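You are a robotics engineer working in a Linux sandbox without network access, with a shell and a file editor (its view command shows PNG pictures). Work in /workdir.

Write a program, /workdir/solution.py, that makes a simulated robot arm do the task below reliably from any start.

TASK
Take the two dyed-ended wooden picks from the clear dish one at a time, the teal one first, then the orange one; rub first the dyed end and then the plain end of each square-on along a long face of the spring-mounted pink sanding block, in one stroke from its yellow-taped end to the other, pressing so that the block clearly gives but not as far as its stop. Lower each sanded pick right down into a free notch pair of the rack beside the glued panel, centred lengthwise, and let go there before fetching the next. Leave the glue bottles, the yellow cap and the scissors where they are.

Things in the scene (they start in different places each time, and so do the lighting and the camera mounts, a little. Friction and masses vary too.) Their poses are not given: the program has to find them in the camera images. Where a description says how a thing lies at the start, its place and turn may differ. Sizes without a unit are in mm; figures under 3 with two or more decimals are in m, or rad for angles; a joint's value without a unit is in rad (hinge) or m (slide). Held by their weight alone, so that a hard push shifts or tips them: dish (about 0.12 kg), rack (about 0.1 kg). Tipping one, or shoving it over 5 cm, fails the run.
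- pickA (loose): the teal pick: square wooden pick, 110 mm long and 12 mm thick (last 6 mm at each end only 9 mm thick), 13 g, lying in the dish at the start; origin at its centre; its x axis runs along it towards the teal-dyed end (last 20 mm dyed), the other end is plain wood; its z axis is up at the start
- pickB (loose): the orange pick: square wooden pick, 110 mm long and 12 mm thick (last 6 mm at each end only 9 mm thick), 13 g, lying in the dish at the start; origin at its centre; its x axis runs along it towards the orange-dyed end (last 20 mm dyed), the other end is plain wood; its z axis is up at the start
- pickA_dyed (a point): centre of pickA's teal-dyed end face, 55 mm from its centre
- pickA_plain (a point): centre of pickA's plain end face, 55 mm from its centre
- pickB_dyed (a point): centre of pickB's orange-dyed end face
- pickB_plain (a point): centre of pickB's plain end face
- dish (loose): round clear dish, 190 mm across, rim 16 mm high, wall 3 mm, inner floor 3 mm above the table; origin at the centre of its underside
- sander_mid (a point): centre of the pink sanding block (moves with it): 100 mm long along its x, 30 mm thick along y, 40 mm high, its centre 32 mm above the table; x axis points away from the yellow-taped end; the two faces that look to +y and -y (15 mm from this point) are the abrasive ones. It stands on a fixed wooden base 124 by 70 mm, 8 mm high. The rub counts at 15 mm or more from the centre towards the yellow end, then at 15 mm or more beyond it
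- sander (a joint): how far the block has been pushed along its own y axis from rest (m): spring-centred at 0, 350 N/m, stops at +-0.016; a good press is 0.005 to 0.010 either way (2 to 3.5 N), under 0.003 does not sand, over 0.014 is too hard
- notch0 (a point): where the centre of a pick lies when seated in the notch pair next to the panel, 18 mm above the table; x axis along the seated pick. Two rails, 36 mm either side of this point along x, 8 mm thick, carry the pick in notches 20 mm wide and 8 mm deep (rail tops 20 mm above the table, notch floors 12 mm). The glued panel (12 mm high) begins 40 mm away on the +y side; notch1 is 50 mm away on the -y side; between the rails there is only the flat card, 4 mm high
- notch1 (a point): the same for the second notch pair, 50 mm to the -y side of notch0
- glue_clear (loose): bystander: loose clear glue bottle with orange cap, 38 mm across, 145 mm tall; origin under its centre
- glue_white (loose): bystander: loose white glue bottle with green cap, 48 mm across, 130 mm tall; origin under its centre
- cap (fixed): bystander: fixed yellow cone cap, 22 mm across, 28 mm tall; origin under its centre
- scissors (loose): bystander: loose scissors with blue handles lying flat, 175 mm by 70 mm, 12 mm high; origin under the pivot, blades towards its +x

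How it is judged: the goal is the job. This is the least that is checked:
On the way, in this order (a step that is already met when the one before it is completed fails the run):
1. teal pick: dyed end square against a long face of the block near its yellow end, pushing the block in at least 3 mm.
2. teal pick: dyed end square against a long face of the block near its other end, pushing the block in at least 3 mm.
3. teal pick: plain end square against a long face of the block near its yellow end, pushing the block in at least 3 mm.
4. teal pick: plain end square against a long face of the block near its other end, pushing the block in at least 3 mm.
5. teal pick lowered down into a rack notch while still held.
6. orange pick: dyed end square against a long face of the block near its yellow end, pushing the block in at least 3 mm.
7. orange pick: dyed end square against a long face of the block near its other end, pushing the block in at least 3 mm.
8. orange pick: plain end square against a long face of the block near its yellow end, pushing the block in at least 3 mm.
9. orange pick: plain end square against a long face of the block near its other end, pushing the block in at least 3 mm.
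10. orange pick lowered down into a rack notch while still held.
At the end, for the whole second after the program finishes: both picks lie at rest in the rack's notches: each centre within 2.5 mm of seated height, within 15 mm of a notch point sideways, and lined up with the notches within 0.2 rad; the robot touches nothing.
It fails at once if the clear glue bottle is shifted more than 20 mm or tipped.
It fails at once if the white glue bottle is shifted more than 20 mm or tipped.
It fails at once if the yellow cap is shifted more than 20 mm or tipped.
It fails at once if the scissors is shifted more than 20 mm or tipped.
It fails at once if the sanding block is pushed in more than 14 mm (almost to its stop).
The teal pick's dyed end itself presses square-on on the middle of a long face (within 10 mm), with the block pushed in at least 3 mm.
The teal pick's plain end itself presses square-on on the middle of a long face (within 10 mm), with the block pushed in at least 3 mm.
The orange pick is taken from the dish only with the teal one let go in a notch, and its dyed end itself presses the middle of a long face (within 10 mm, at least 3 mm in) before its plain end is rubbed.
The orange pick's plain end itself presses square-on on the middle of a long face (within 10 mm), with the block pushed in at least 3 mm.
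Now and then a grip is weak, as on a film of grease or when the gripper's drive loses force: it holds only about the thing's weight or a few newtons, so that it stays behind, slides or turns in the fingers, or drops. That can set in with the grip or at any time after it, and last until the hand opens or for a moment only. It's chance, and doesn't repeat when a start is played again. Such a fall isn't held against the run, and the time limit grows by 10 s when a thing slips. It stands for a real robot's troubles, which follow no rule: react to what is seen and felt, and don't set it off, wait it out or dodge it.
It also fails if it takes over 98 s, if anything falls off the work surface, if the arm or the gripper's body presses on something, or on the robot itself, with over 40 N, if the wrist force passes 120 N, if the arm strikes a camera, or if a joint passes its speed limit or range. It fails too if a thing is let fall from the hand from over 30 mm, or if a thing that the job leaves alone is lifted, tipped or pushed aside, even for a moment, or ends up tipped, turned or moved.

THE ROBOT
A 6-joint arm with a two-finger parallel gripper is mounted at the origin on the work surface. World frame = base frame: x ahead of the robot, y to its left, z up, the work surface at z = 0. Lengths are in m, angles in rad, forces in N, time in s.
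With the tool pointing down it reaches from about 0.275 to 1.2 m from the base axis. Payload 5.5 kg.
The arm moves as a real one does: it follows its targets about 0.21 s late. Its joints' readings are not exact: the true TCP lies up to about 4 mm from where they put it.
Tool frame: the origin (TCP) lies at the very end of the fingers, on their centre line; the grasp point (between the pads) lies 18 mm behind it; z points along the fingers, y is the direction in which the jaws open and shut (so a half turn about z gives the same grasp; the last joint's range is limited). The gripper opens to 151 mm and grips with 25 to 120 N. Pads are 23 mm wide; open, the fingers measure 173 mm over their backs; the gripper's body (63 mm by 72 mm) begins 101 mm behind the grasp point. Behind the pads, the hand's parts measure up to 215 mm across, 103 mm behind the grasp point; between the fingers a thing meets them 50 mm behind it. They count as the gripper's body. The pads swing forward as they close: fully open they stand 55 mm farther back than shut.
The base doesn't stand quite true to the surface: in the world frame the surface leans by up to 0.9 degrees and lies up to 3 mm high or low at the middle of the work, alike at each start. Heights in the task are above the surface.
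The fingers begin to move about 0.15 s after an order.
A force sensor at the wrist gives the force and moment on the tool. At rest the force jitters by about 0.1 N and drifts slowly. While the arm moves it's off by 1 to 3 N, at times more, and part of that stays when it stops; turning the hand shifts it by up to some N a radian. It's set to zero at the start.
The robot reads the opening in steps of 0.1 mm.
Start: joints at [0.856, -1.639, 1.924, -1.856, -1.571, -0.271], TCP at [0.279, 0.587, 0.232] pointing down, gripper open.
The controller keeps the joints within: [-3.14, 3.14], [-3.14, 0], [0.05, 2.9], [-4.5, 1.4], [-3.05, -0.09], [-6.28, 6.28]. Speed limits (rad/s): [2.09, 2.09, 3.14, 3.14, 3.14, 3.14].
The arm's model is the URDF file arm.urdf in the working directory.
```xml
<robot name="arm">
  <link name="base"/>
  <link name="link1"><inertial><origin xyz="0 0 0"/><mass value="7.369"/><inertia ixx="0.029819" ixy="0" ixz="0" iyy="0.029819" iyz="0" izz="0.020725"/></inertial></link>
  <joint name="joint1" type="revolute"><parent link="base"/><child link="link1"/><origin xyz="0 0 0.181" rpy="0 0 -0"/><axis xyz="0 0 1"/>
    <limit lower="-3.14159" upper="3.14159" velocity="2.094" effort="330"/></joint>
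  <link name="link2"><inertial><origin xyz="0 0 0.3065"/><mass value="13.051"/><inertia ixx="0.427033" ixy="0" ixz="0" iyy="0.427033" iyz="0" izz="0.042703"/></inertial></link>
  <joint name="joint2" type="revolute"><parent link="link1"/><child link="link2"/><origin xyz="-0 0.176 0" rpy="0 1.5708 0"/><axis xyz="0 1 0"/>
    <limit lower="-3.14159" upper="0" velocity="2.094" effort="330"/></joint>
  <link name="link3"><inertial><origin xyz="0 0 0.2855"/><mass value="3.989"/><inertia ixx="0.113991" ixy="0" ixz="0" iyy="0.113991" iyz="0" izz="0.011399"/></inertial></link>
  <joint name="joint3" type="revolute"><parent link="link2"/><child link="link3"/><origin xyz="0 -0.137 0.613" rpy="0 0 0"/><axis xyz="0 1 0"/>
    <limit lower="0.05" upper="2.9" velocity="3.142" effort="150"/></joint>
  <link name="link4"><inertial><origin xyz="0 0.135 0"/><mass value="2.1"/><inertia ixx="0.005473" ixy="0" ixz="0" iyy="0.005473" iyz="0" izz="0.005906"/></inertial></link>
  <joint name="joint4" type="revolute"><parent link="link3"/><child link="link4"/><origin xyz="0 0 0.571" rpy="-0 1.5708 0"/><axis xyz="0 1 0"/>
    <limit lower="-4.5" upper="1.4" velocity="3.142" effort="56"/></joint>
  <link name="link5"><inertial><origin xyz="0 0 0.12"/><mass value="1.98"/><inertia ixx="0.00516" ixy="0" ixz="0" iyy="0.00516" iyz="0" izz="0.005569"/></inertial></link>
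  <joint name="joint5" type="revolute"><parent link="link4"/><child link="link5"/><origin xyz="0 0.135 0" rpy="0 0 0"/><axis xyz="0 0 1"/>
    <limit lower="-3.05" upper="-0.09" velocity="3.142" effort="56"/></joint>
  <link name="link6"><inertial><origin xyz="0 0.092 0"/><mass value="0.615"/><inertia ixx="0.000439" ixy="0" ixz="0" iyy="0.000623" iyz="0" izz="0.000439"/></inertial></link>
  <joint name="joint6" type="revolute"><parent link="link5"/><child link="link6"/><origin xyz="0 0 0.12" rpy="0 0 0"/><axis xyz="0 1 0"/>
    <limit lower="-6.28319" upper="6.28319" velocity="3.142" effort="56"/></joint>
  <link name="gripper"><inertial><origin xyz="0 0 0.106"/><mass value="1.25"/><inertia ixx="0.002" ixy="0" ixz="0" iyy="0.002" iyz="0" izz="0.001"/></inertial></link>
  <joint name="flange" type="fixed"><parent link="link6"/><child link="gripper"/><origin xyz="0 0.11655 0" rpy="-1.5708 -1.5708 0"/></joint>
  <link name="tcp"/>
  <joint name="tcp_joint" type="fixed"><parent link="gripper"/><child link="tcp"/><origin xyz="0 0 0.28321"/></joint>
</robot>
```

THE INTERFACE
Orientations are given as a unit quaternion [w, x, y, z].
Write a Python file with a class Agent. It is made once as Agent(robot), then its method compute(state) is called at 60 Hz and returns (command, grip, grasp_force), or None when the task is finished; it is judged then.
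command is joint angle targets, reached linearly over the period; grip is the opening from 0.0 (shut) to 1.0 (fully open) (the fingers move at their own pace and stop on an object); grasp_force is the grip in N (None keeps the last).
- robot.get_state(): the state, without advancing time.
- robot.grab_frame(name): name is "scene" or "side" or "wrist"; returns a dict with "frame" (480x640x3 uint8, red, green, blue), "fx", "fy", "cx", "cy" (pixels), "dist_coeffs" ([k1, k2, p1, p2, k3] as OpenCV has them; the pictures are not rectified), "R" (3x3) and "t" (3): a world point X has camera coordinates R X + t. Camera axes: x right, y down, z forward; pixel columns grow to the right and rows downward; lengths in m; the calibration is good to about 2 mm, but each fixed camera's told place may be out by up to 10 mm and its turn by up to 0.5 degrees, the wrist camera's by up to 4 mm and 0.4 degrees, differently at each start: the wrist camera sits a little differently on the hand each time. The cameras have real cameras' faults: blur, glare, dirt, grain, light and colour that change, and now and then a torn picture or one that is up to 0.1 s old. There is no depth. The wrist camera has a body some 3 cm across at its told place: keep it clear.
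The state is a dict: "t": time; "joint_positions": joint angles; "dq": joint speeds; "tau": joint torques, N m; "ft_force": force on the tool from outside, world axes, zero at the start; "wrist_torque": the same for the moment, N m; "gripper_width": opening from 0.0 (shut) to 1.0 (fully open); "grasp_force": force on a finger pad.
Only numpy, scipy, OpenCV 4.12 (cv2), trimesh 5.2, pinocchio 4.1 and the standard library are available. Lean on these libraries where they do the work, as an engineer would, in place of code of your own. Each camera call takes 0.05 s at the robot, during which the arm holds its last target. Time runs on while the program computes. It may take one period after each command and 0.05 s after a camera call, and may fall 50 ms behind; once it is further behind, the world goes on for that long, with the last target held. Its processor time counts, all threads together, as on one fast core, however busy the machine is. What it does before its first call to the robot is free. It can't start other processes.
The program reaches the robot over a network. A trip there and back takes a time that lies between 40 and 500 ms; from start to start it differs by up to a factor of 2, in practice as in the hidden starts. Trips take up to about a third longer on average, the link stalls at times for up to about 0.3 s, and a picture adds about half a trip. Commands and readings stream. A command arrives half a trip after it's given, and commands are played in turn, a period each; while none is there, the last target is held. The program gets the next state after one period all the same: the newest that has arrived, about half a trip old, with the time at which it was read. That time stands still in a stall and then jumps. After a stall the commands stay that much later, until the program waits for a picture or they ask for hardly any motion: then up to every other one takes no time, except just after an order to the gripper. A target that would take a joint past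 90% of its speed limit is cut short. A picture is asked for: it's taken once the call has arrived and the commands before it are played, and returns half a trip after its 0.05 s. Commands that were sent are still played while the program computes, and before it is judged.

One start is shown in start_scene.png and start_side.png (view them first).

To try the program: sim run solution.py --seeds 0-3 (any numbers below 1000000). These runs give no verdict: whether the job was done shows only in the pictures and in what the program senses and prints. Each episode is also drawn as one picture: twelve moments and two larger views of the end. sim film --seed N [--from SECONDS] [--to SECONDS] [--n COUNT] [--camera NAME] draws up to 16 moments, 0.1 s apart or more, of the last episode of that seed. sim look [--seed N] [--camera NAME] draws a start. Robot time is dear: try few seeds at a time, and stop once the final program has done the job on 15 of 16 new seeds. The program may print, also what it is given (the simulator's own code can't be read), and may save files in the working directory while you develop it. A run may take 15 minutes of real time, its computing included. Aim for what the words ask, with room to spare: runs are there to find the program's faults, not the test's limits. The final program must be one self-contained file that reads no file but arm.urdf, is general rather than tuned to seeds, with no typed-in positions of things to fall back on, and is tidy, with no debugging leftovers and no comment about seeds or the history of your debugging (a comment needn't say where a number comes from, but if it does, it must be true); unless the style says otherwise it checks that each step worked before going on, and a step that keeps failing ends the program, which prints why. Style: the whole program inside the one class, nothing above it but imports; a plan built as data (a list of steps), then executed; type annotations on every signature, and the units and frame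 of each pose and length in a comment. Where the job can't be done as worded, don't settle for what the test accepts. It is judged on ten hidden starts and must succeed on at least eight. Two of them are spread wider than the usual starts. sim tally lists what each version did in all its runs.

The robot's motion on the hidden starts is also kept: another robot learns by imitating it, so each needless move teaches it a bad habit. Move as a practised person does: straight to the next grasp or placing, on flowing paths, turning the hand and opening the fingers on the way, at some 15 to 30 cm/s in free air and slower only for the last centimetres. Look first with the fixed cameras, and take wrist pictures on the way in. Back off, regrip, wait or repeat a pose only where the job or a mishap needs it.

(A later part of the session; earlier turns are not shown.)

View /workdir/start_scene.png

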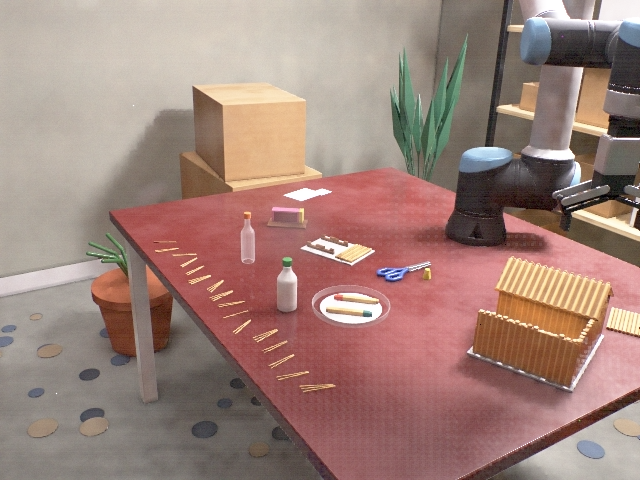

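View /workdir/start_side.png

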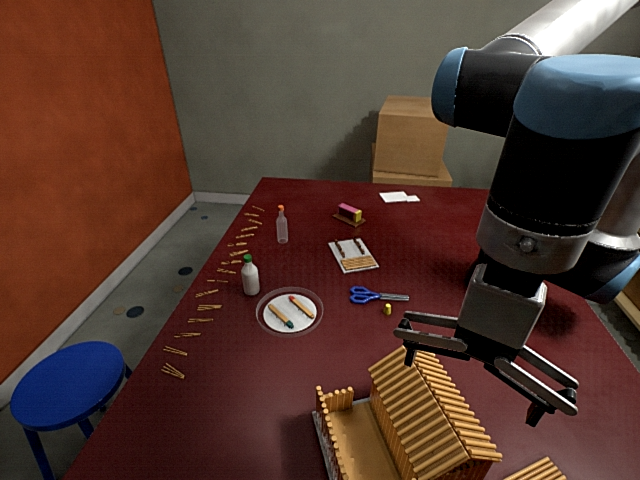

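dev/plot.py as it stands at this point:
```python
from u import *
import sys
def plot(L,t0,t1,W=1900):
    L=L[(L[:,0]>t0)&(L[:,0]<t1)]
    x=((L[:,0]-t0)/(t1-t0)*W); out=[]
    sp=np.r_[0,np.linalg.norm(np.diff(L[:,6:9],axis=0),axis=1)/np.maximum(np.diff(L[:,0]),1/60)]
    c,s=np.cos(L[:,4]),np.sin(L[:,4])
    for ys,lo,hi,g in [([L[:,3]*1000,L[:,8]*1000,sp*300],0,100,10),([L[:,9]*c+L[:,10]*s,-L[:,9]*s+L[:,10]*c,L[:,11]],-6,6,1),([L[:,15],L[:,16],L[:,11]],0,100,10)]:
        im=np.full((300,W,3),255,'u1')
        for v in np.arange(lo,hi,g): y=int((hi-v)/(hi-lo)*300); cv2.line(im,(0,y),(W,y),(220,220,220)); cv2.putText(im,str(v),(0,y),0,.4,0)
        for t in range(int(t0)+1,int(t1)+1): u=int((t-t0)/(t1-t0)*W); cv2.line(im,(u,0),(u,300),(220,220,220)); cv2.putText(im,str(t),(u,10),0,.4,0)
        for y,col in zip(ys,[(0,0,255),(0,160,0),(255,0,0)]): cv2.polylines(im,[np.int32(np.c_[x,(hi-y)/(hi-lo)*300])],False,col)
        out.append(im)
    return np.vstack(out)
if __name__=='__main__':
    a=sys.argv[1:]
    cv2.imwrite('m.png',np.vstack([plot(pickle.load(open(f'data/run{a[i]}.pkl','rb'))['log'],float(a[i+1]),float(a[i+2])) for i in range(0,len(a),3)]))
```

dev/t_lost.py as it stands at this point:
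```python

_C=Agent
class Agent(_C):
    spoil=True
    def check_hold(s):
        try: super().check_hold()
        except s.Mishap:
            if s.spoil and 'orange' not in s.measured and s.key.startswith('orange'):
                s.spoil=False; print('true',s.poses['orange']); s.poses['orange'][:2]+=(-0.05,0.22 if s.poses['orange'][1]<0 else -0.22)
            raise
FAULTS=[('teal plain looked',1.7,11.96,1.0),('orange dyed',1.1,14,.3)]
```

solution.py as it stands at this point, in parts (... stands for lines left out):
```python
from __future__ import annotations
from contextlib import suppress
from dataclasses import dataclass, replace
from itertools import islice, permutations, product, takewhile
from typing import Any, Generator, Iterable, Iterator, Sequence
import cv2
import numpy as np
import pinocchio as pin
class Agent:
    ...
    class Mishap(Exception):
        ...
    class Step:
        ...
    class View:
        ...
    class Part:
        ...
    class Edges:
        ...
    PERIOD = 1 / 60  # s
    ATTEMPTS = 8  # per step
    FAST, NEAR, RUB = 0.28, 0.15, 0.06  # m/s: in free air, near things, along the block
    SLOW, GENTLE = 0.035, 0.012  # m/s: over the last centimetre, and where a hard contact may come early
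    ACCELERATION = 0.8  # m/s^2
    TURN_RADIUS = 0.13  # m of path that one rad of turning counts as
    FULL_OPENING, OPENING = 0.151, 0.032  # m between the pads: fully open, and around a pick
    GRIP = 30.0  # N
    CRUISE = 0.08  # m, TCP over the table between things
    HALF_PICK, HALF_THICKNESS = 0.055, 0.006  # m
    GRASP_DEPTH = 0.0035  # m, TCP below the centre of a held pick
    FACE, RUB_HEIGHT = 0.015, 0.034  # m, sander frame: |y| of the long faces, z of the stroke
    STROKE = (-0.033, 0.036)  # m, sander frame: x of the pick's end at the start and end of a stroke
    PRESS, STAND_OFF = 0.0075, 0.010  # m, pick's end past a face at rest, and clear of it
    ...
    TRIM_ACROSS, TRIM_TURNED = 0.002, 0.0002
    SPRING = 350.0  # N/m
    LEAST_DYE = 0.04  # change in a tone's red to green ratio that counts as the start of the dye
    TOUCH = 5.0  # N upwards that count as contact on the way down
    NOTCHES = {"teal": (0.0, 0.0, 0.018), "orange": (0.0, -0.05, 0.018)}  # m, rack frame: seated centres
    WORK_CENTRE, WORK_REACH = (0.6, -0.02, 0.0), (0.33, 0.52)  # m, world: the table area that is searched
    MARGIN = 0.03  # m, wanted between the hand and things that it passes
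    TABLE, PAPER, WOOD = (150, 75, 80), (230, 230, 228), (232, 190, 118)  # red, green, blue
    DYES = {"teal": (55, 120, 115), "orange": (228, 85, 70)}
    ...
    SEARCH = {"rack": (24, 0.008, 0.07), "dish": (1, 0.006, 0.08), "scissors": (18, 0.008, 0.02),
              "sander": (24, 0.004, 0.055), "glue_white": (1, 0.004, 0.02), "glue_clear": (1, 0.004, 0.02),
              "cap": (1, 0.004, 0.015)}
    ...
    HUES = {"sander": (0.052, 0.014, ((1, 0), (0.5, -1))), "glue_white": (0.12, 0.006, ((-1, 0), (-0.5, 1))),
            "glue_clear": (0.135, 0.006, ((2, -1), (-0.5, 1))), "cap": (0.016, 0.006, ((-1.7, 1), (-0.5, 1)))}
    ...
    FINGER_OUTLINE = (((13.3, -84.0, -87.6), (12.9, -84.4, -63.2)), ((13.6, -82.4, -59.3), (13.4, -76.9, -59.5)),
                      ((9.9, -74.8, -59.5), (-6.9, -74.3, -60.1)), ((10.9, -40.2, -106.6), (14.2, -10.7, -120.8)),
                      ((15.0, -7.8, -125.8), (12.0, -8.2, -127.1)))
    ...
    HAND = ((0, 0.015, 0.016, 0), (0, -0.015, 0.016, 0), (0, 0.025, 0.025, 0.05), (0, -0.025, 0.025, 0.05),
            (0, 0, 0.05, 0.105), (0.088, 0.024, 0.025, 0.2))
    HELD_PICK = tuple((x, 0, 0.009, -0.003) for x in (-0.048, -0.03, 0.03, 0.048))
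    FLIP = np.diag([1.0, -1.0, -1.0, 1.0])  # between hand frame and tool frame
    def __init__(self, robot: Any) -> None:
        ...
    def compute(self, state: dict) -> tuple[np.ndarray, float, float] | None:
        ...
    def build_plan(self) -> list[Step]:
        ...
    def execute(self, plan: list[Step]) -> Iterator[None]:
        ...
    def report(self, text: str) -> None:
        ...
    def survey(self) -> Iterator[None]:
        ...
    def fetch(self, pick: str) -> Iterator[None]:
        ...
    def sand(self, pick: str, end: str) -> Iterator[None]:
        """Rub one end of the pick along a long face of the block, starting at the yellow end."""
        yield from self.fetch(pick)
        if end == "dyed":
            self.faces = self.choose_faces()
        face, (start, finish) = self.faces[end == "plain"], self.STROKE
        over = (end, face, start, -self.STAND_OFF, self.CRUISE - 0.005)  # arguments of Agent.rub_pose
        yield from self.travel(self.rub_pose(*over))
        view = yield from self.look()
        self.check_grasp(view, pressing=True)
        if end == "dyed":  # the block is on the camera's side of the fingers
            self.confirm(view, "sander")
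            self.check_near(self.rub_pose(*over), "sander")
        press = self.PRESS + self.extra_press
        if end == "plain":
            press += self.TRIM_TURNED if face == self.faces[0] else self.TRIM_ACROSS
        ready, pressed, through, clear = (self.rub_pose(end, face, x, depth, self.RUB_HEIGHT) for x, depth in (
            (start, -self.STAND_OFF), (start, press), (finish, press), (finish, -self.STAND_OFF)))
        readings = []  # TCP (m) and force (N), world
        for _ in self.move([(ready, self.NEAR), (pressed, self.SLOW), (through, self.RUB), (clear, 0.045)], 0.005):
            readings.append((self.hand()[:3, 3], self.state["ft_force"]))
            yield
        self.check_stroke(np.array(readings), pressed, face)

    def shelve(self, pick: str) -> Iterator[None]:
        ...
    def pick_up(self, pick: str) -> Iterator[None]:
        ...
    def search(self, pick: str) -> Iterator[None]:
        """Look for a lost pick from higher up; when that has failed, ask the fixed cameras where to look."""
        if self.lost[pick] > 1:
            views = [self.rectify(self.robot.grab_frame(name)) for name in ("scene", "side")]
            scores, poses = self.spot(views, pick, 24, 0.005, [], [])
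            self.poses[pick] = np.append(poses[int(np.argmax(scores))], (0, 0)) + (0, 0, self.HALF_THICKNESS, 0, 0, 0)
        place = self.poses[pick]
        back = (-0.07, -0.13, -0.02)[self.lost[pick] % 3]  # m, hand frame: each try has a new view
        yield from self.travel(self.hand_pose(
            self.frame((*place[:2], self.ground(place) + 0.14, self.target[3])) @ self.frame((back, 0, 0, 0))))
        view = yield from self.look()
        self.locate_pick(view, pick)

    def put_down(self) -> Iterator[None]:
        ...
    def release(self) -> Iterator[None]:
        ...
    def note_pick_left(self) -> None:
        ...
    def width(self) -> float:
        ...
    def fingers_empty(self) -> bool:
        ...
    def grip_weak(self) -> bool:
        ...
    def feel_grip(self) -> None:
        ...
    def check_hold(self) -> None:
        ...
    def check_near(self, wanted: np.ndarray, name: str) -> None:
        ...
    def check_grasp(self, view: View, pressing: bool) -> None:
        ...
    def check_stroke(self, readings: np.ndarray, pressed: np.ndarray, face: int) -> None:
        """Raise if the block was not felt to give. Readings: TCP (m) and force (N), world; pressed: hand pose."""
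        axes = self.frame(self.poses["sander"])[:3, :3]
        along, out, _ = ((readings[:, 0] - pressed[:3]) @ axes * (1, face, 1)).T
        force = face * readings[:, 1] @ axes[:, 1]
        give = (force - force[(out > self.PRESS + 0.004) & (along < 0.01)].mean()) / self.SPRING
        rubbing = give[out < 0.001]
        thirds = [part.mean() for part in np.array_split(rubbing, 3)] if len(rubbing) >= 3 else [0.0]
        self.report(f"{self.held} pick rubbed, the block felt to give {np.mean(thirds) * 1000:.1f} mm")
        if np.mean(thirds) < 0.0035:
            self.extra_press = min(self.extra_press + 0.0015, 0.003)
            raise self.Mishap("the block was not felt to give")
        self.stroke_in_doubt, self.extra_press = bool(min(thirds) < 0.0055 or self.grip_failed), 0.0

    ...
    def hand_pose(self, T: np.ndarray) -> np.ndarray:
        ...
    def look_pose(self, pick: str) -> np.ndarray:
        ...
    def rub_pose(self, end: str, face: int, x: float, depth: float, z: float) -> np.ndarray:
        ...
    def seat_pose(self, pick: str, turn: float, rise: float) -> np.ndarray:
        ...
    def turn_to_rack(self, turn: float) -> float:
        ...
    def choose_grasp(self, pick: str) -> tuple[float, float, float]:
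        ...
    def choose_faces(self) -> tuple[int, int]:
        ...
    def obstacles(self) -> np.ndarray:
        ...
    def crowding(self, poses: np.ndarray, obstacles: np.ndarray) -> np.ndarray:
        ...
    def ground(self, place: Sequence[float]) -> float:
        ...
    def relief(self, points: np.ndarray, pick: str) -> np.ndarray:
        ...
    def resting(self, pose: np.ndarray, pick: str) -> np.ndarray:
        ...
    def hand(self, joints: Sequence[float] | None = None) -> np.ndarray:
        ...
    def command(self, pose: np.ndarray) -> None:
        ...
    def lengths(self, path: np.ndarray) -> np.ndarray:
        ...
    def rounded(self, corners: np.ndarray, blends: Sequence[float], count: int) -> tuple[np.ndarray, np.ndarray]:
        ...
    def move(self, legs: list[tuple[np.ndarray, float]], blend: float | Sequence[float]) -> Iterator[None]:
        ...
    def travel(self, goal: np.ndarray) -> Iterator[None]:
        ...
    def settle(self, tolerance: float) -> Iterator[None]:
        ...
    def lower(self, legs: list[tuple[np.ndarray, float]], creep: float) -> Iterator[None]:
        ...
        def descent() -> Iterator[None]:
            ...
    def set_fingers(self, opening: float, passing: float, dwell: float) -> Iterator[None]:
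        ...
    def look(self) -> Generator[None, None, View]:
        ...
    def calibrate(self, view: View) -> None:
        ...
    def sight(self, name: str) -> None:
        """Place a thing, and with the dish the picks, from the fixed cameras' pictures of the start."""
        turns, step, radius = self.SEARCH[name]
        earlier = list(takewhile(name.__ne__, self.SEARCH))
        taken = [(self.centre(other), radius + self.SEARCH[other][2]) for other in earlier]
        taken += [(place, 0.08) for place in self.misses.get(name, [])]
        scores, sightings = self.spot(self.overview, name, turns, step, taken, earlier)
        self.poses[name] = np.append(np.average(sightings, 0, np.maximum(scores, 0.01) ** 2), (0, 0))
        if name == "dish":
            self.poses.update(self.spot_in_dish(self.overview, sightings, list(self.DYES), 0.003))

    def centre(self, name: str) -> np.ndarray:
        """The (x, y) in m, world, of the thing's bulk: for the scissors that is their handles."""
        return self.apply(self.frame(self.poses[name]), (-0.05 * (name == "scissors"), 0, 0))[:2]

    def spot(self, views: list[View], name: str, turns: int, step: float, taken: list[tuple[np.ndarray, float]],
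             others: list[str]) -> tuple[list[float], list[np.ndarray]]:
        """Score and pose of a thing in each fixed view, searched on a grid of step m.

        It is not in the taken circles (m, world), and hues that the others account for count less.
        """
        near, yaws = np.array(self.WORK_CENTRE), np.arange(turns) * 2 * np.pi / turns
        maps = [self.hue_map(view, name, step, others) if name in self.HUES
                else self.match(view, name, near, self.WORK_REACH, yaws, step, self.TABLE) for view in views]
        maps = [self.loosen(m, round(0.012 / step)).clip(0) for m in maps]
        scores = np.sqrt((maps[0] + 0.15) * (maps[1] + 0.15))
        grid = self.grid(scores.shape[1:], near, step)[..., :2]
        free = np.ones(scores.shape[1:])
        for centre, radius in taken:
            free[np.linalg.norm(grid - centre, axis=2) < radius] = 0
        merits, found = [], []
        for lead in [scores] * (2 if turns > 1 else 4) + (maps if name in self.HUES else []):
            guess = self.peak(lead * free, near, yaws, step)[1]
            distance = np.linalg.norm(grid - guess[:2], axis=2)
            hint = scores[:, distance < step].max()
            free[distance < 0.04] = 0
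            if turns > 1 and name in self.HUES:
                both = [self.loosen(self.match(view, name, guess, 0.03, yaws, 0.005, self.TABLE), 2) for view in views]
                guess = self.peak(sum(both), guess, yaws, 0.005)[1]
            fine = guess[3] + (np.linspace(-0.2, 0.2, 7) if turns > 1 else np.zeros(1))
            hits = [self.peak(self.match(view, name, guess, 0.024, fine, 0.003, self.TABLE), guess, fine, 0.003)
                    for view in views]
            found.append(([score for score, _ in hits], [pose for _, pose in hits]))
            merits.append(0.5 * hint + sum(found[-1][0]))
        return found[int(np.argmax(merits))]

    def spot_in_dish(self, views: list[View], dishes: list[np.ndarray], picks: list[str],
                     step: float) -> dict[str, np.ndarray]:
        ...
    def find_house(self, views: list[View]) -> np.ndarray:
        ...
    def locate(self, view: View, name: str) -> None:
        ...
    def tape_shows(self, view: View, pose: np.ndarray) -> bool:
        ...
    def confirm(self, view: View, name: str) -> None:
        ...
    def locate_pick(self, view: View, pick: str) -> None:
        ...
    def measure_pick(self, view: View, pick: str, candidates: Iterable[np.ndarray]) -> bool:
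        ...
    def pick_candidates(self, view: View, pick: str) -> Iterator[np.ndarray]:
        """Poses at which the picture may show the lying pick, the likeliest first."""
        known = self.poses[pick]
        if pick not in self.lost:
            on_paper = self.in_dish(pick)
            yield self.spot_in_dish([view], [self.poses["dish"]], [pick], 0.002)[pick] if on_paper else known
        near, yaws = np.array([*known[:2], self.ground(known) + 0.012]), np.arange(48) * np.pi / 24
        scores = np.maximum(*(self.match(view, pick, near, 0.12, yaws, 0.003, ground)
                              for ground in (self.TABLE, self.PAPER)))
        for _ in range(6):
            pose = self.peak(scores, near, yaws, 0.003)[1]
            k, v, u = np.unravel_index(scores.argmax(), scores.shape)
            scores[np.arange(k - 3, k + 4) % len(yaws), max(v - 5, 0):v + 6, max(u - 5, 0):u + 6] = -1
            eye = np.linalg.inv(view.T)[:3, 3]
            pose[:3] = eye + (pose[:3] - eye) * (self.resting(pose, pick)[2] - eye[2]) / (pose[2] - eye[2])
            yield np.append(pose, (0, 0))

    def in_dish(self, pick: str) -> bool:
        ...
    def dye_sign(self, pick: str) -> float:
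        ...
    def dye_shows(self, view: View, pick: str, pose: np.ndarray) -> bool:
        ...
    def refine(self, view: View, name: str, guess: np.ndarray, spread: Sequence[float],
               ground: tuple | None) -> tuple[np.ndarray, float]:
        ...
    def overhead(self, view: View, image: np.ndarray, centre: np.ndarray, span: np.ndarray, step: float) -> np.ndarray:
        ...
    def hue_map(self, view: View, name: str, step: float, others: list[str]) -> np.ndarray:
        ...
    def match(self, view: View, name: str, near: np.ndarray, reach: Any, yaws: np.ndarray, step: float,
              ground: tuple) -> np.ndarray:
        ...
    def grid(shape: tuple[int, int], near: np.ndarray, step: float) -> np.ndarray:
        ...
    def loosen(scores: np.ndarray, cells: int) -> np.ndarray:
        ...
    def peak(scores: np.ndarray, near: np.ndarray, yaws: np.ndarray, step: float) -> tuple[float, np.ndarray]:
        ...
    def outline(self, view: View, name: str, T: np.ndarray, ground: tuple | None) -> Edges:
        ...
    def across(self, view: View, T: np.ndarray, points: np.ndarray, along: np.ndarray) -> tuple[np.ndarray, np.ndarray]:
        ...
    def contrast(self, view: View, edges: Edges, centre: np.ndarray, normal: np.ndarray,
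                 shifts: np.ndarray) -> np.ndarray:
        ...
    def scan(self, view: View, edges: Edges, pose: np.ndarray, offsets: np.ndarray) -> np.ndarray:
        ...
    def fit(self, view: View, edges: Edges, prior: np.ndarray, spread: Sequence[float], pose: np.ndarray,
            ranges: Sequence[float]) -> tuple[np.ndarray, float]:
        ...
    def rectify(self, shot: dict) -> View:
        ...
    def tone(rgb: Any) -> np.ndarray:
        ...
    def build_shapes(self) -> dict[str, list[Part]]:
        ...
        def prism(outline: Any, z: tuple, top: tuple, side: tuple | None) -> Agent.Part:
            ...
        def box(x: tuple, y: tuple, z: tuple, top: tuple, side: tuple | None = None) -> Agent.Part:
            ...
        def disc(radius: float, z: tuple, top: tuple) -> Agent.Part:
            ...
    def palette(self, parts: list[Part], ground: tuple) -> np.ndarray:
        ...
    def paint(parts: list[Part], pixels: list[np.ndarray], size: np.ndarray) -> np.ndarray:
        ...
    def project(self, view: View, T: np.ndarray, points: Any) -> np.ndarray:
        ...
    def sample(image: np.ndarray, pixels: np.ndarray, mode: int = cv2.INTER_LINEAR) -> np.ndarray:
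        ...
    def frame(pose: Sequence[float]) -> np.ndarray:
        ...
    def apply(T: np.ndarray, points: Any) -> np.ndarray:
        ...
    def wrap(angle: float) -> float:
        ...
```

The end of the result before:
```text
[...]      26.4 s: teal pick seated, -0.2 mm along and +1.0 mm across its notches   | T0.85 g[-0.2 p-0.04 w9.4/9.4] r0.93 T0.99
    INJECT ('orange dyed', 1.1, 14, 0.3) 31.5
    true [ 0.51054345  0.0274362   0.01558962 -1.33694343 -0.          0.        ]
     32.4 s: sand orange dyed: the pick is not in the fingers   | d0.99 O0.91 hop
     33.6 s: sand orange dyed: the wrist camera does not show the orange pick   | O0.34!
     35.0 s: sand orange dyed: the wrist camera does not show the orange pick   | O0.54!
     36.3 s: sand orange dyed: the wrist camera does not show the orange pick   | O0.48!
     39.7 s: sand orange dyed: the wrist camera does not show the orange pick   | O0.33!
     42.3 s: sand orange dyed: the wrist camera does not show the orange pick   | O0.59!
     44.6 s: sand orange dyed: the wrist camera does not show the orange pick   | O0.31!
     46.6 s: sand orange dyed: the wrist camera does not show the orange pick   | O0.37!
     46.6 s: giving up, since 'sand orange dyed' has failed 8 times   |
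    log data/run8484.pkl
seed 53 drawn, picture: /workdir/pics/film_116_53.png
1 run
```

```bash
cd /workdir && python dev/plot.py 8484 6 20; cp m.png m1.png; cat dev/show.py; python -c "
import pickle,numpy as np
np.set_printoptions(precision=3,suppress=True)
D=pickle.load(open('data/run8484.pkl','rb'))
for i,p in enumerate(D['pics']): print(i,p['name'],round(p['st']['t'],1),p['target'],p['poses'].get('orange'),p['grasp'])
print(D['poses'])"
```

View /workdir/m1.png

View /workdir/pics/film_116_53.png

```text
from rep import *
out=[]
for f,idx in eval(sys.argv[1]):
    D=pickle.load(open(f'data/run{f}.pkl','rb')); A=Agent(None); P=D['pics']
    print(f,{k:v[:4].round(3) for k,v in P[3]['poses'].items()},'\n',{k:v[:4].round(3) for k,v in D['poses'].items()})
    for i in idx:
        c=P[i]; v=A.rectify(c); im=cv2.undistort(c['frame'],v.K,np.array(c['dist_coeffs']))[...,::-1].copy(); sc=1;off=np.zeros(2)
        if c['name']=='wrist': v.T=D['err']@v.T
        else: sc=2; off=np.array([170,160]); im=cv2.resize(im[160:400,170:490],None,fx=2,fy=2)
        for n,p in (c['poses'] or P[3]['poses']).items():
            for part in A.shapes[n][-3:]:
                uv=(A.project(v,A.frame(p),part.corners)-off+.5)*sc
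                cv2.polylines(im,[np.int32(uv[:len(uv)//2])],True,{'teal':(255,255,0),'orange':(0,0,255)}.get(n,(0,255,0)),1)
        out.append(im)
cv2.imwrite('m.png',grid(out,3))
0 scene 0.0 [0.279 0.587 0.232 1.127 0.   ] None [0. 0. 0.]
1 side 0.0 [0.279 0.587 0.232 1.127 0.   ] None [0. 0. 0.]
2 wrist 0.0 [0.279 0.587 0.232 1.127 0.   ] None [0. 0. 0.]
3 wrist 4.5 [0.596 0.198 0.084 2.793 0.   ] [0.602 0.261 0.009 5.585 0.    0.   ] [0. 0. 0.]
4 wrist 9.3 [ 0.405 -0.28   0.072  1.208 -0.   ] [ 0.591  0.255  0.011  5.605 -0.     0.   ] [ 0.    -0.     0.003]
5 wrist 13.6 [ 0.439 -0.16   0.072  1.254 -0.005] [ 0.591  0.255  0.011  5.605 -0.     0.   ] [-0.001 -0.     0.003]
6 wrist 17.8 [ 0.541 -0.032  0.065  0.262 -0.   ] [ 0.591  0.255  0.011  5.605 -0.     0.   ] [-0.003 -0.     0.003]
7 wrist 20.4 [ 0.508 -0.042  0.094  0.232 -0.   ] [ 0.591  0.255  0.011  5.605 -0.     0.   ] [-0.004 -0.     0.003]
8 wrist 23.7 [ 0.532 -0.036  0.065  0.232 -0.001] [ 0.591  0.255  0.011  5.605 -0.     0.   ] [ 0.    -0.     0.003]
9 wrist 26.4 [ 0.532 -0.036  0.075  0.232 -0.001] [ 0.591  0.255  0.011  5.605 -0.     0.   ] [-0.    -0.     0.003]
10 wrist 28.5 [ 0.572  0.27   0.086 -0.678 -0.   ] [ 0.591  0.255  0.011  5.605 -0.     0.   ] [-0.    -0.     0.003]
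11 wrist 33.6 [ 0.455 -0.168  0.091 -1.337  0.   ] [ 0.461 -0.193  0.016 -1.337 -0.     0.   ] [-0.    -0.     0.003]
12 wrist 35.0 [ 0.444 -0.124  0.14  -1.337  0.   ] [ 0.461 -0.193  0.016 -1.337 -0.     0.   ] [-0.    -0.     0.003]
13 wrist 36.3 [ 0.43  -0.066  0.14  -1.337  0.   ] [ 0.461 -0.193  0.016 -1.337 -0.     0.   ] [-0.    -0.     0.003]
14 scene 36.7 [ 0.43  -0.066  0.14  -1.337  0.   ] [ 0.461 -0.193  0.016 -1.337 -0.     0.   ] [-0.    -0.     0.003]
15 side 36.7 [ 0.43  -0.066  0.14  -1.337  0.   ] [ 0.461 -0.193  0.016 -1.337 -0.     0.   ] [-0.    -0.     0.003]
16 wrist 39.7 [ 0.83   0.231  0.141 -1.337  0.   ] [0.835 0.212 0.006 3.47  0.    0.   ] [-0.    -0.     0.003]
17 scene 40.2 [ 0.83   0.231  0.141 -1.337  0.   ] [0.835 0.212 0.006 3.47  0.    0.   ] [-0.    -0.     0.003]
18 side 40.2 [ 0.83   0.231  0.141 -1.337  0.   ] [0.835 0.212 0.006 3.47  0.    0.   ] [-0.    -0.     0.003]
19 wrist 42.3 [ 0.835  0.489  0.142 -1.337  0.   ] [0.851 0.421 0.006 2.746 0.    0.   ] [-0.    -0.     0.003]
20 scene 42.7 [ 0.835  0.489  0.142 -1.337  0.   ] [0.851 0.421 0.006 2.746 0.    0.   ] [-0.    -0.     0.003]
21 side 42.7 [ 0.835  0.489  0.142 -1.337  0.   ] [0.851 0.421 0.006 2.746 0.    0.   ] [-0.    -0.     0.003]
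22 wrist 44.6 [ 0.799  0.314  0.141 -1.337  0.   ] [0.829 0.188 0.006 3.47  0.    0.   ] [-0.    -0.     0.003]
23 scene 45.0 [ 0.799  0.314  0.141 -1.337  0.   ] [0.829 0.188 0.006 3.47  0.    0.   ] [-0.    -0.     0.003]
24 side 45.0 [ 0.799  0.314  0.141 -1.337  0.   ] [0.829 0.188 0.006 3.47  0.    0.   ] [-0.    -0.     0.003]
25 wrist 46.6 [ 0.854  0.238  0.141 -1.337  0.   ] [0.859 0.219 0.006 0.262 0.    0.   ] [-0.    -0.     0.003]
{'rack': array([ 0.532, -0.036,  0.001,  0.232, -0.001,  0.003]), 'dish': array([ 0.574,  0.232,  0.002, -0.008, -0.   ,  0.   ]), 'teal': array([ 0.532, -0.035,  0.019,  0.233, -0.   ,  0.   ]), 'orange': array([0.859, 0.219, 0.006, 0.262, 0.   , 0.   ]), 'scissors': array([ 0.353, -0.051,  0.   ,  3.107,  0.   ,  0.   ]), 'sander': array([ 0.446, -0.247,  0.   ,  5.967, -0.003,  0.005]), 'glue_white': array([0.741, 0.199, 0.   , 0.   , 0.   , 0.   ]), 'glue_clear': array([ 0.768, -0.153,  0.   ,  0.   ,  0.   ,  0.   ]), 'cap': array([0.427, 0.145, 0.   , 0.   , 0.   , 0.   ])}
```

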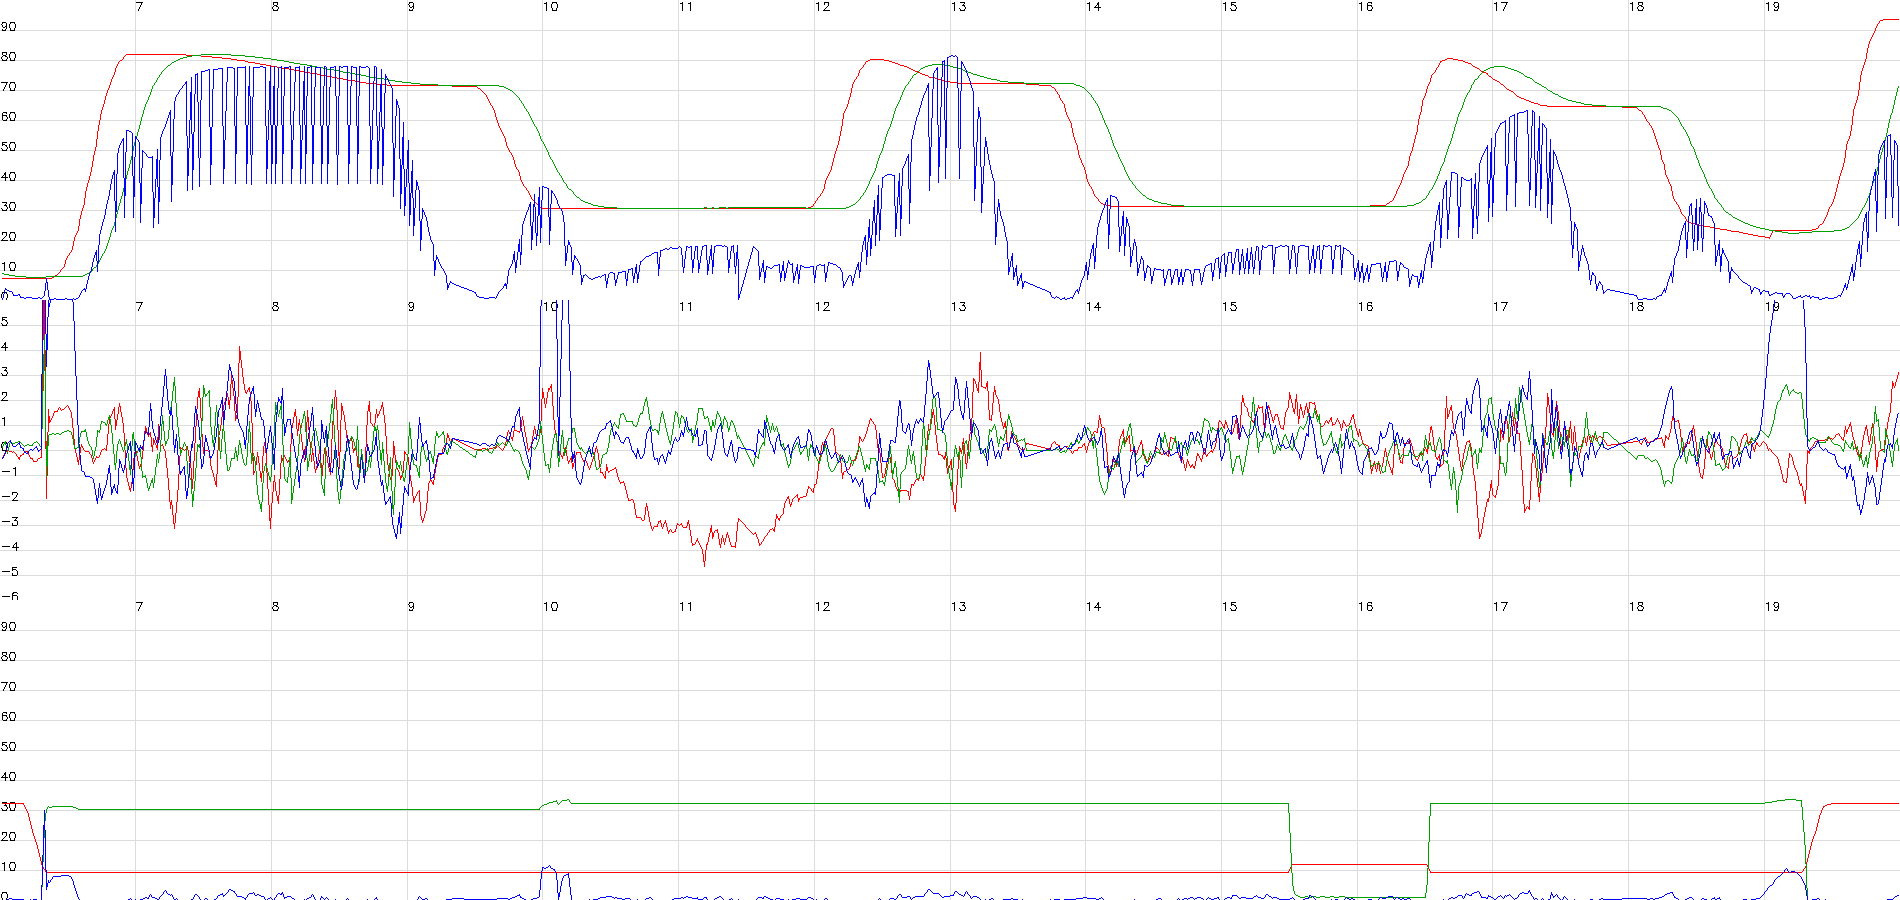

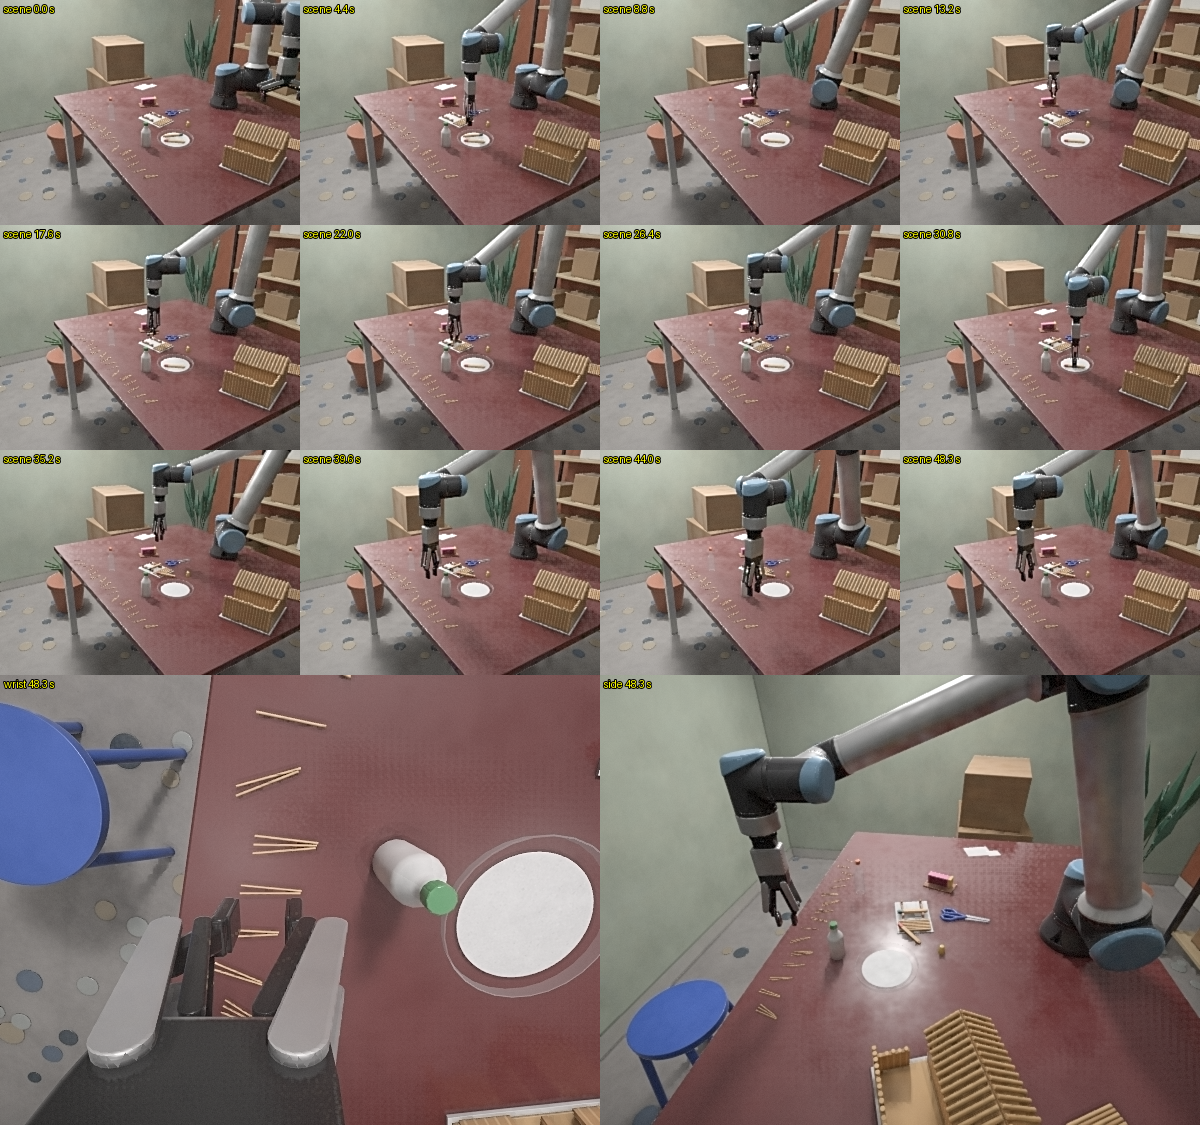

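```bash
cd /workdir && cat dev/rep.py; cat > dev/t11.py <<'E'
from rep import *
D=pickle.load(open('data/run8484.pkl','rb')); A=Agent(None); P=D['pics']
print(D['err'],P[4]['poses']['sander'],D['poses']['sander'],P[4]['poses']['dish'])
out=[]
for i in (4,5,11,12):
    c=P[i]; v=A.rectify(c); im=cv2.undistort(c['frame'],v.K,np.array(c['dist_coeffs']))[...,::-1].copy(); v.T=D['err']@v.T
    im=cv2.resize(im,None,fx=1.5,fy=1.5,interpolation=cv2.INTER_CUBIC)
    for part in A.shapes['sander']:
        uv=(A.project(v,A.frame(D['poses']['sander']),part.corners)+.5)*1.5
        cv2.polylines(im,[np.int32(uv[:4]),np.int32(uv[4:])],True,(0,255,0),1)
    out.append(im)
cv2.imwrite('m.png',np.vstack([np.hstack(out[:2]),np.hstack(out[2:])]))
E
python dev/t11.py
```

View /workdir/m.png

```text
from u import *
import sys; sys.path.insert(0,'.')
from solution import Agent
class R:
    def grab_frame(s,n): return s.c
def views(f):
    D=pickle.load(open(f,'rb')); r=R(); A=Agent(r); A.mount=D['mount']; A.mount_error=D['err']
    for c in D['pics']:
        if c['name']!='wrist' or not c['poses']: continue
        r.c=c; A.state=c['st']; A.held=c['held']; A.grasp=c['grasp'].copy(); A.poses={k:v.copy() for k,v in c['poses'].items()}; A.measured=set(c['measured']); A.target=c['target']
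        A.settle=lambda t:iter(()); 
        g=A.look()
        try:
            while 1: next(g)
        except StopIteration as e: yield A,e.value,c,D
[[ 1.     -0.0025 -0.0004 -0.0002]
 [ 0.0025  1.     -0.0009 -0.0015]
 [ 0.0004  0.0009  1.      0.0011]
 [ 0.      0.      0.      1.    ]] [ 0.4642 -0.2168  0.      5.9206  0.      0.    ] [ 0.4458 -0.2466  0.0003  5.9666 -0.0026  0.0053] [ 0.5712  0.2308  0.0019  0.0019 -0.0006  0.0001]
```

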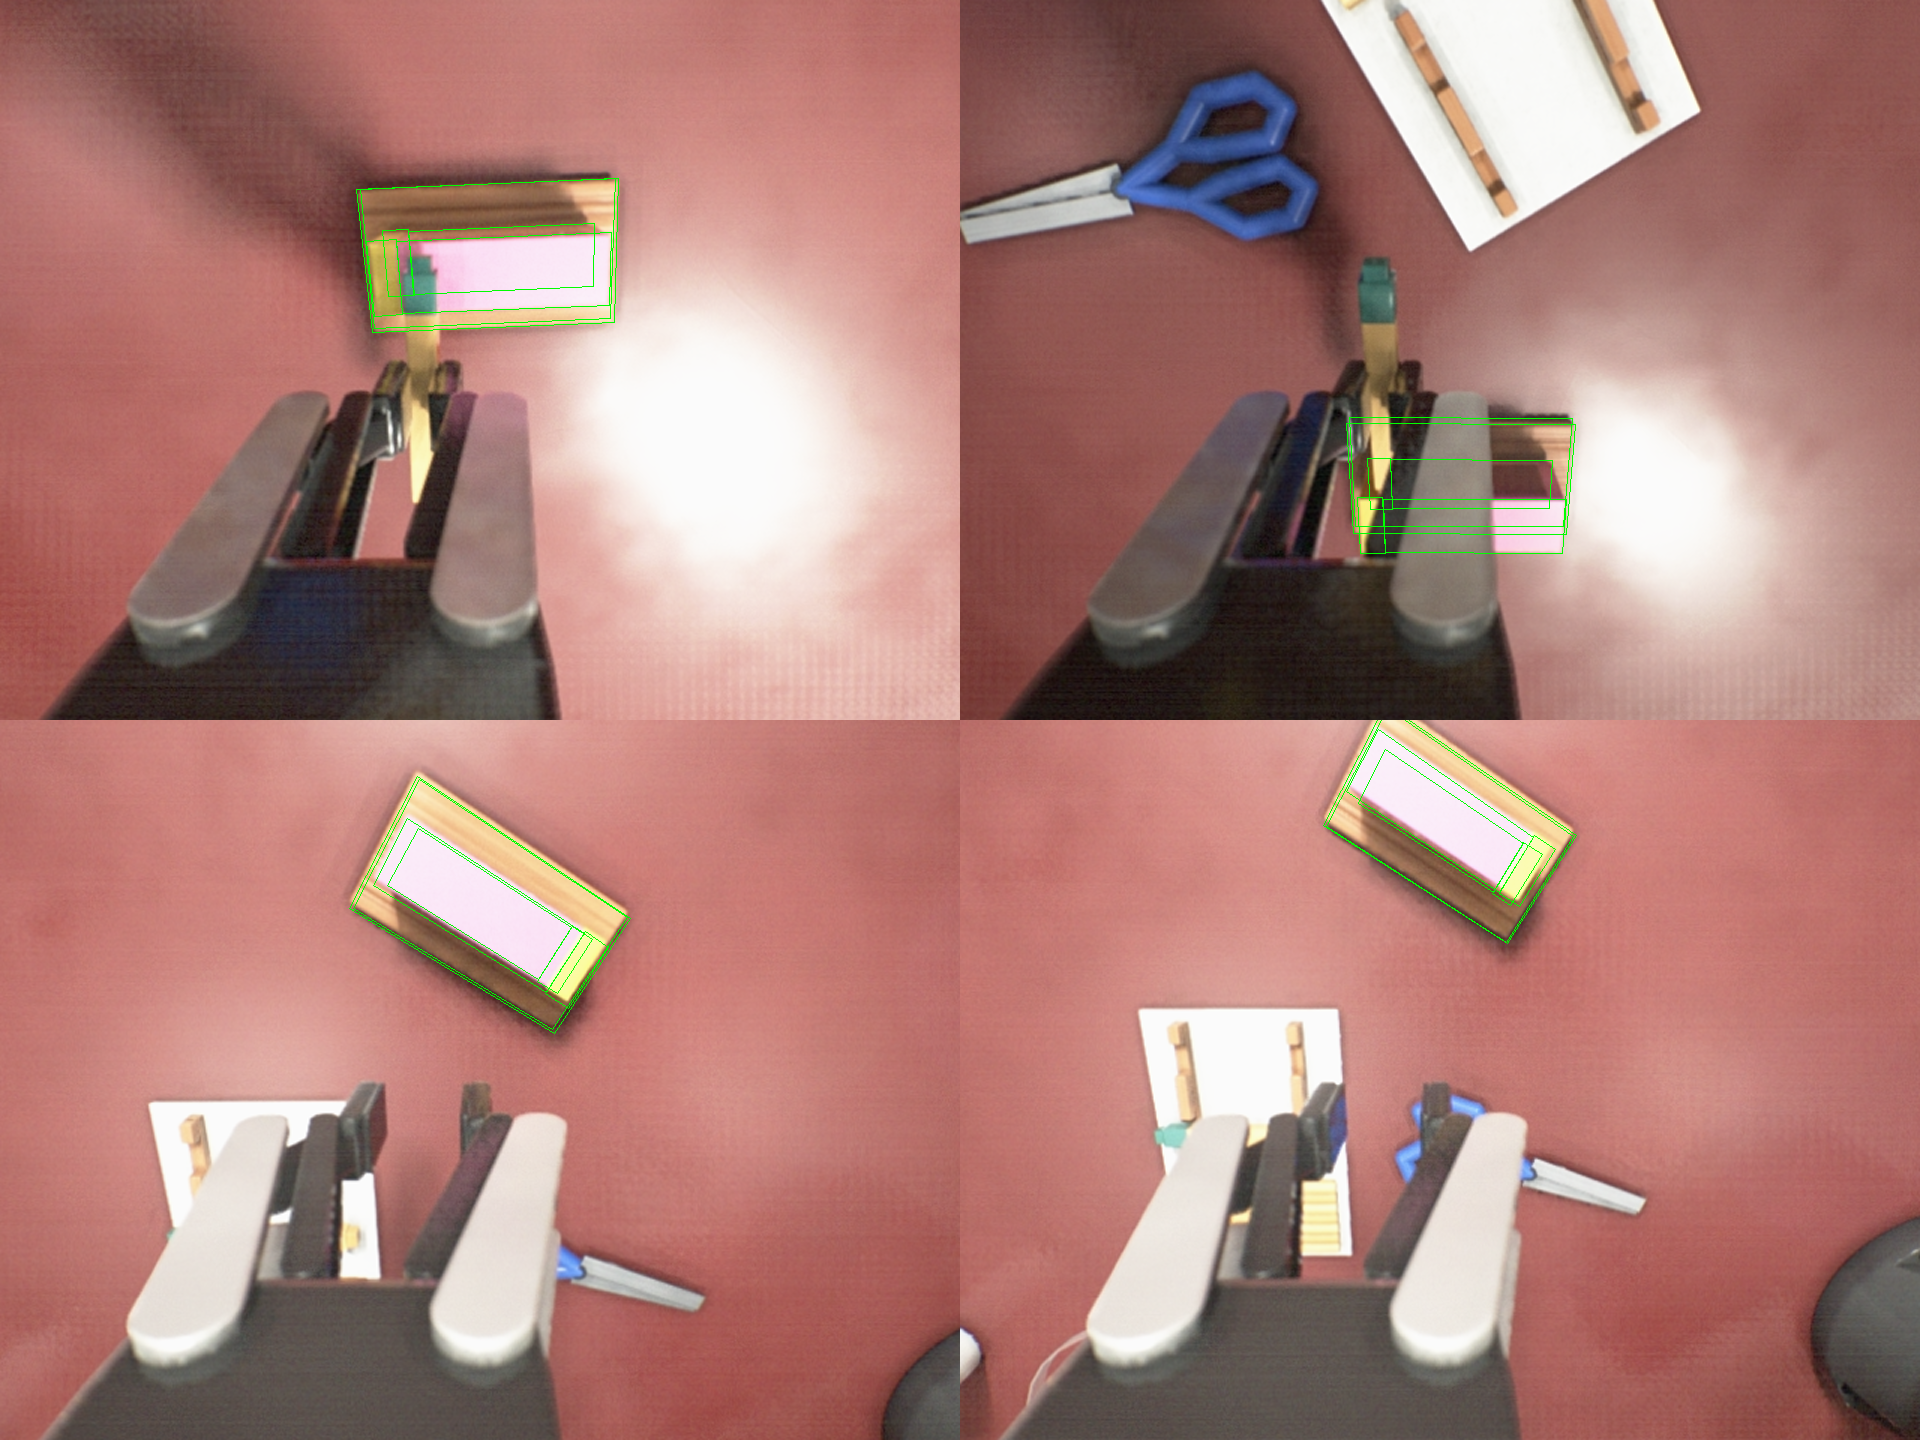

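```bash
cd /workdir && python - <<'E'
s=open('solution.py').read()
def r(a,b):
    global s
    assert s.count(a)==1,a
    s=s.replace(a,b)
r("""        readings = []  # TCP (m) and force (N), world
        for _ in self.move([(ready, self.NEAR), (pressed, self.SLOW), (through, self.RUB), (clear, 0.045)], 0.005):
""","""        brink = self.rub_pose(end, face, start, -self.STAND_OFF, 0.062)  # still over the block's top, and beside it
        legs = [(brink, self.NEAR), (ready, self.NEAR), (pressed, self.SLOW), (through, self.RUB), (clear, 0.045)]
        readings = []  # TCP (m) and force (N), world
        for _ in self.move(legs, (0.01, 0.005, 0.005, 0.005)):
""")
r("if np.mean(thirds) < 0.0035:","if np.mean(thirds) < 0.0045:")
r("raise self.Mishap(\"the block was not felt to give\")","raise self.Mishap(\"the block was not felt to give enough\")")
r('''        """Look for a lost pick from higher up; when that has failed, ask the fixed cameras where to look."""
        if self.lost[pick] > 1:
            views = [self.rectify(self.robot.grab_frame(name)) for name in ("scene", "side")]
            scores, poses = self.spot(views, pick, 24, 0.005, [], [])
            self.poses[pick] = np.append(poses[int(np.argmax(scores))], (0, 0)) + (0, 0, self.HALF_THICKNESS, 0, 0, 0)
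        place = self.poses[pick]
        back = (-0.07, -0.13, -0.02)[self.lost[pick] % 3]  # m, hand frame: each try has a new view
        yield from self.travel(self.hand_pose(
            self.frame((*place[:2], self.ground(place) + 0.14, self.target[3])) @ self.frame((back, 0, 0, 0))))
''','''        """Look for a lost pick from above the bottles' height, each time from a new place."""
        place = self.poses[pick]
        offset = ((-0.07, 0), (-0.14, 0.04), (-0.2, -0.04), (0, 0))[self.lost[pick] % 4]  # m, hand frame
        yield from self.travel(self.hand_pose(
            self.frame((*place[:2], self.ground(place) + 0.16, self.target[3])) @ self.frame((*offset, 0, 0))))
''')
r("""        scores = np.maximum(*(self.match(view, pick, near, 0.12, yaws, 0.003, ground)
""","""        reach = 0.2 if self.lost.get(pick) else 0.12  # m
        scores = np.maximum(*(self.match(view, pick, near, reach, yaws, 0.003, ground)
""")
# the fixed cameras are now asked only about the start
r("""        turns, step, radius = self.SEARCH[name]
        earlier = list(takewhile(name.__ne__, self.SEARCH))
        taken = [(self.centre(other), radius + self.SEARCH[other][2]) for other in earlier]
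""","""        earlier = list(takewhile(name.__ne__, self.SEARCH))
        taken = [(self.centre(other), self.SEARCH[name][2] + self.SEARCH[other][2]) for other in earlier]
""")
r("self.spot(self.overview, name, turns, step, taken, earlier)","self.spot(self.overview, name, taken, earlier)")
r("name: str, turns: int, step: float, taken: list","name: str, taken: list")
r("in each fixed view, searched on a grid of step m.","in each fixed view.")
r("""        near, yaws = np.array(self.WORK_CENTRE), np.arange(turns)""","""        turns, step, _ = self.SEARCH[name]
        near, yaws = np.array(self.WORK_CENTRE), np.arange(turns)""")
open('solution.py','w').write(s)
E
awk 'length>120{print FILENAME": "FNR}' solution.py
sed -i "s/s.poses\['orange'\]\[:2\]+=.*/s.poses['orange'][:2]+=(-0.03,-0.08)/; s/('teal plain looked',1.7,11.96,1.0)/('teal plain looked',1.5,11.97,1.0)/" dev/t_lost.py
cat solution.py dev/logtail.py dev/inj.py dev/t_lost.py > dev/inj_x.py; sim run dev/inj_x.py --seeds 53 | grep -v printed | cut -c1-200
```

```text
seed 53: ran (55.06 s, 2.28 s of it while the program computed)
  peaks (forces smoothed over 0.04 s; joint_speed as a share of its limit): {'wrist_N': 11.87, 'joint_speed': 0.61}
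     12.1 s: teal pick rubbed, the block felt to give 4.4 mm   | d1.00 T0.87 O0.99 hop g[-1.2 p0.01 w9.3/9.3] s0.84
     12.1 s: sand teal dyed: the block was not felt to give enough   |
     16.0 s: teal pick rubbed, the block felt to give 9.4 mm   | hop g[-1.2 p0.00 w9.3/9.3] s0.94
    INJECT ('teal plain looked', 1.5, 11.97, 1.0) 19.0
     20.2 s: teal pick rubbed, the block felt to give 7.8 mm   | g[-0.9 p-0.02 w9.3/9.3]
     25.1 s: teal pick seated, -0.5 mm along and +1.0 mm across its notches   | g[-0.2 p-0.05 w9.1/9.3 F] r0.95 T0.97
    INJECT ('orange dyed', 1.1, 14, 0.3) 30.1
    true [ 0.50513486  0.01373999  0.02242046 -1.37685939 -0.16839016  0.        ]
     31.1 s: sand orange dyed: the pick is not in the fingers   | d0.99 O0.92 hop
     32.3 s: sand orange dyed: the wrist camera does not show the orange pick   | O0.36!
     35.8 s: sand orange dyed: the orange pick lies otherwise than expected   | O0.49 O0.65
     44.4 s: orange pick rubbed, the block felt to give 7.4 mm   | O0.62 hop g[1.0 p-0.06 w9.4/9.4] s0.97
     48.6 s: orange pick rubbed, the block felt to give 8.5 mm   | g[0.8 p-0.04 w9.4/9.4]
     53.6 s: orange pick seated, -0.2 mm along and -1.4 mm across its notches   | g[0.1 p-0.02 w9.4/9.4] r0.93 O0.98
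     53.6 s: both picks are sanded and lie in the rack   |
    log data/run10664.pkl
seed 53 drawn, picture: /workdir/pics/film_117_53.png
1 run
```

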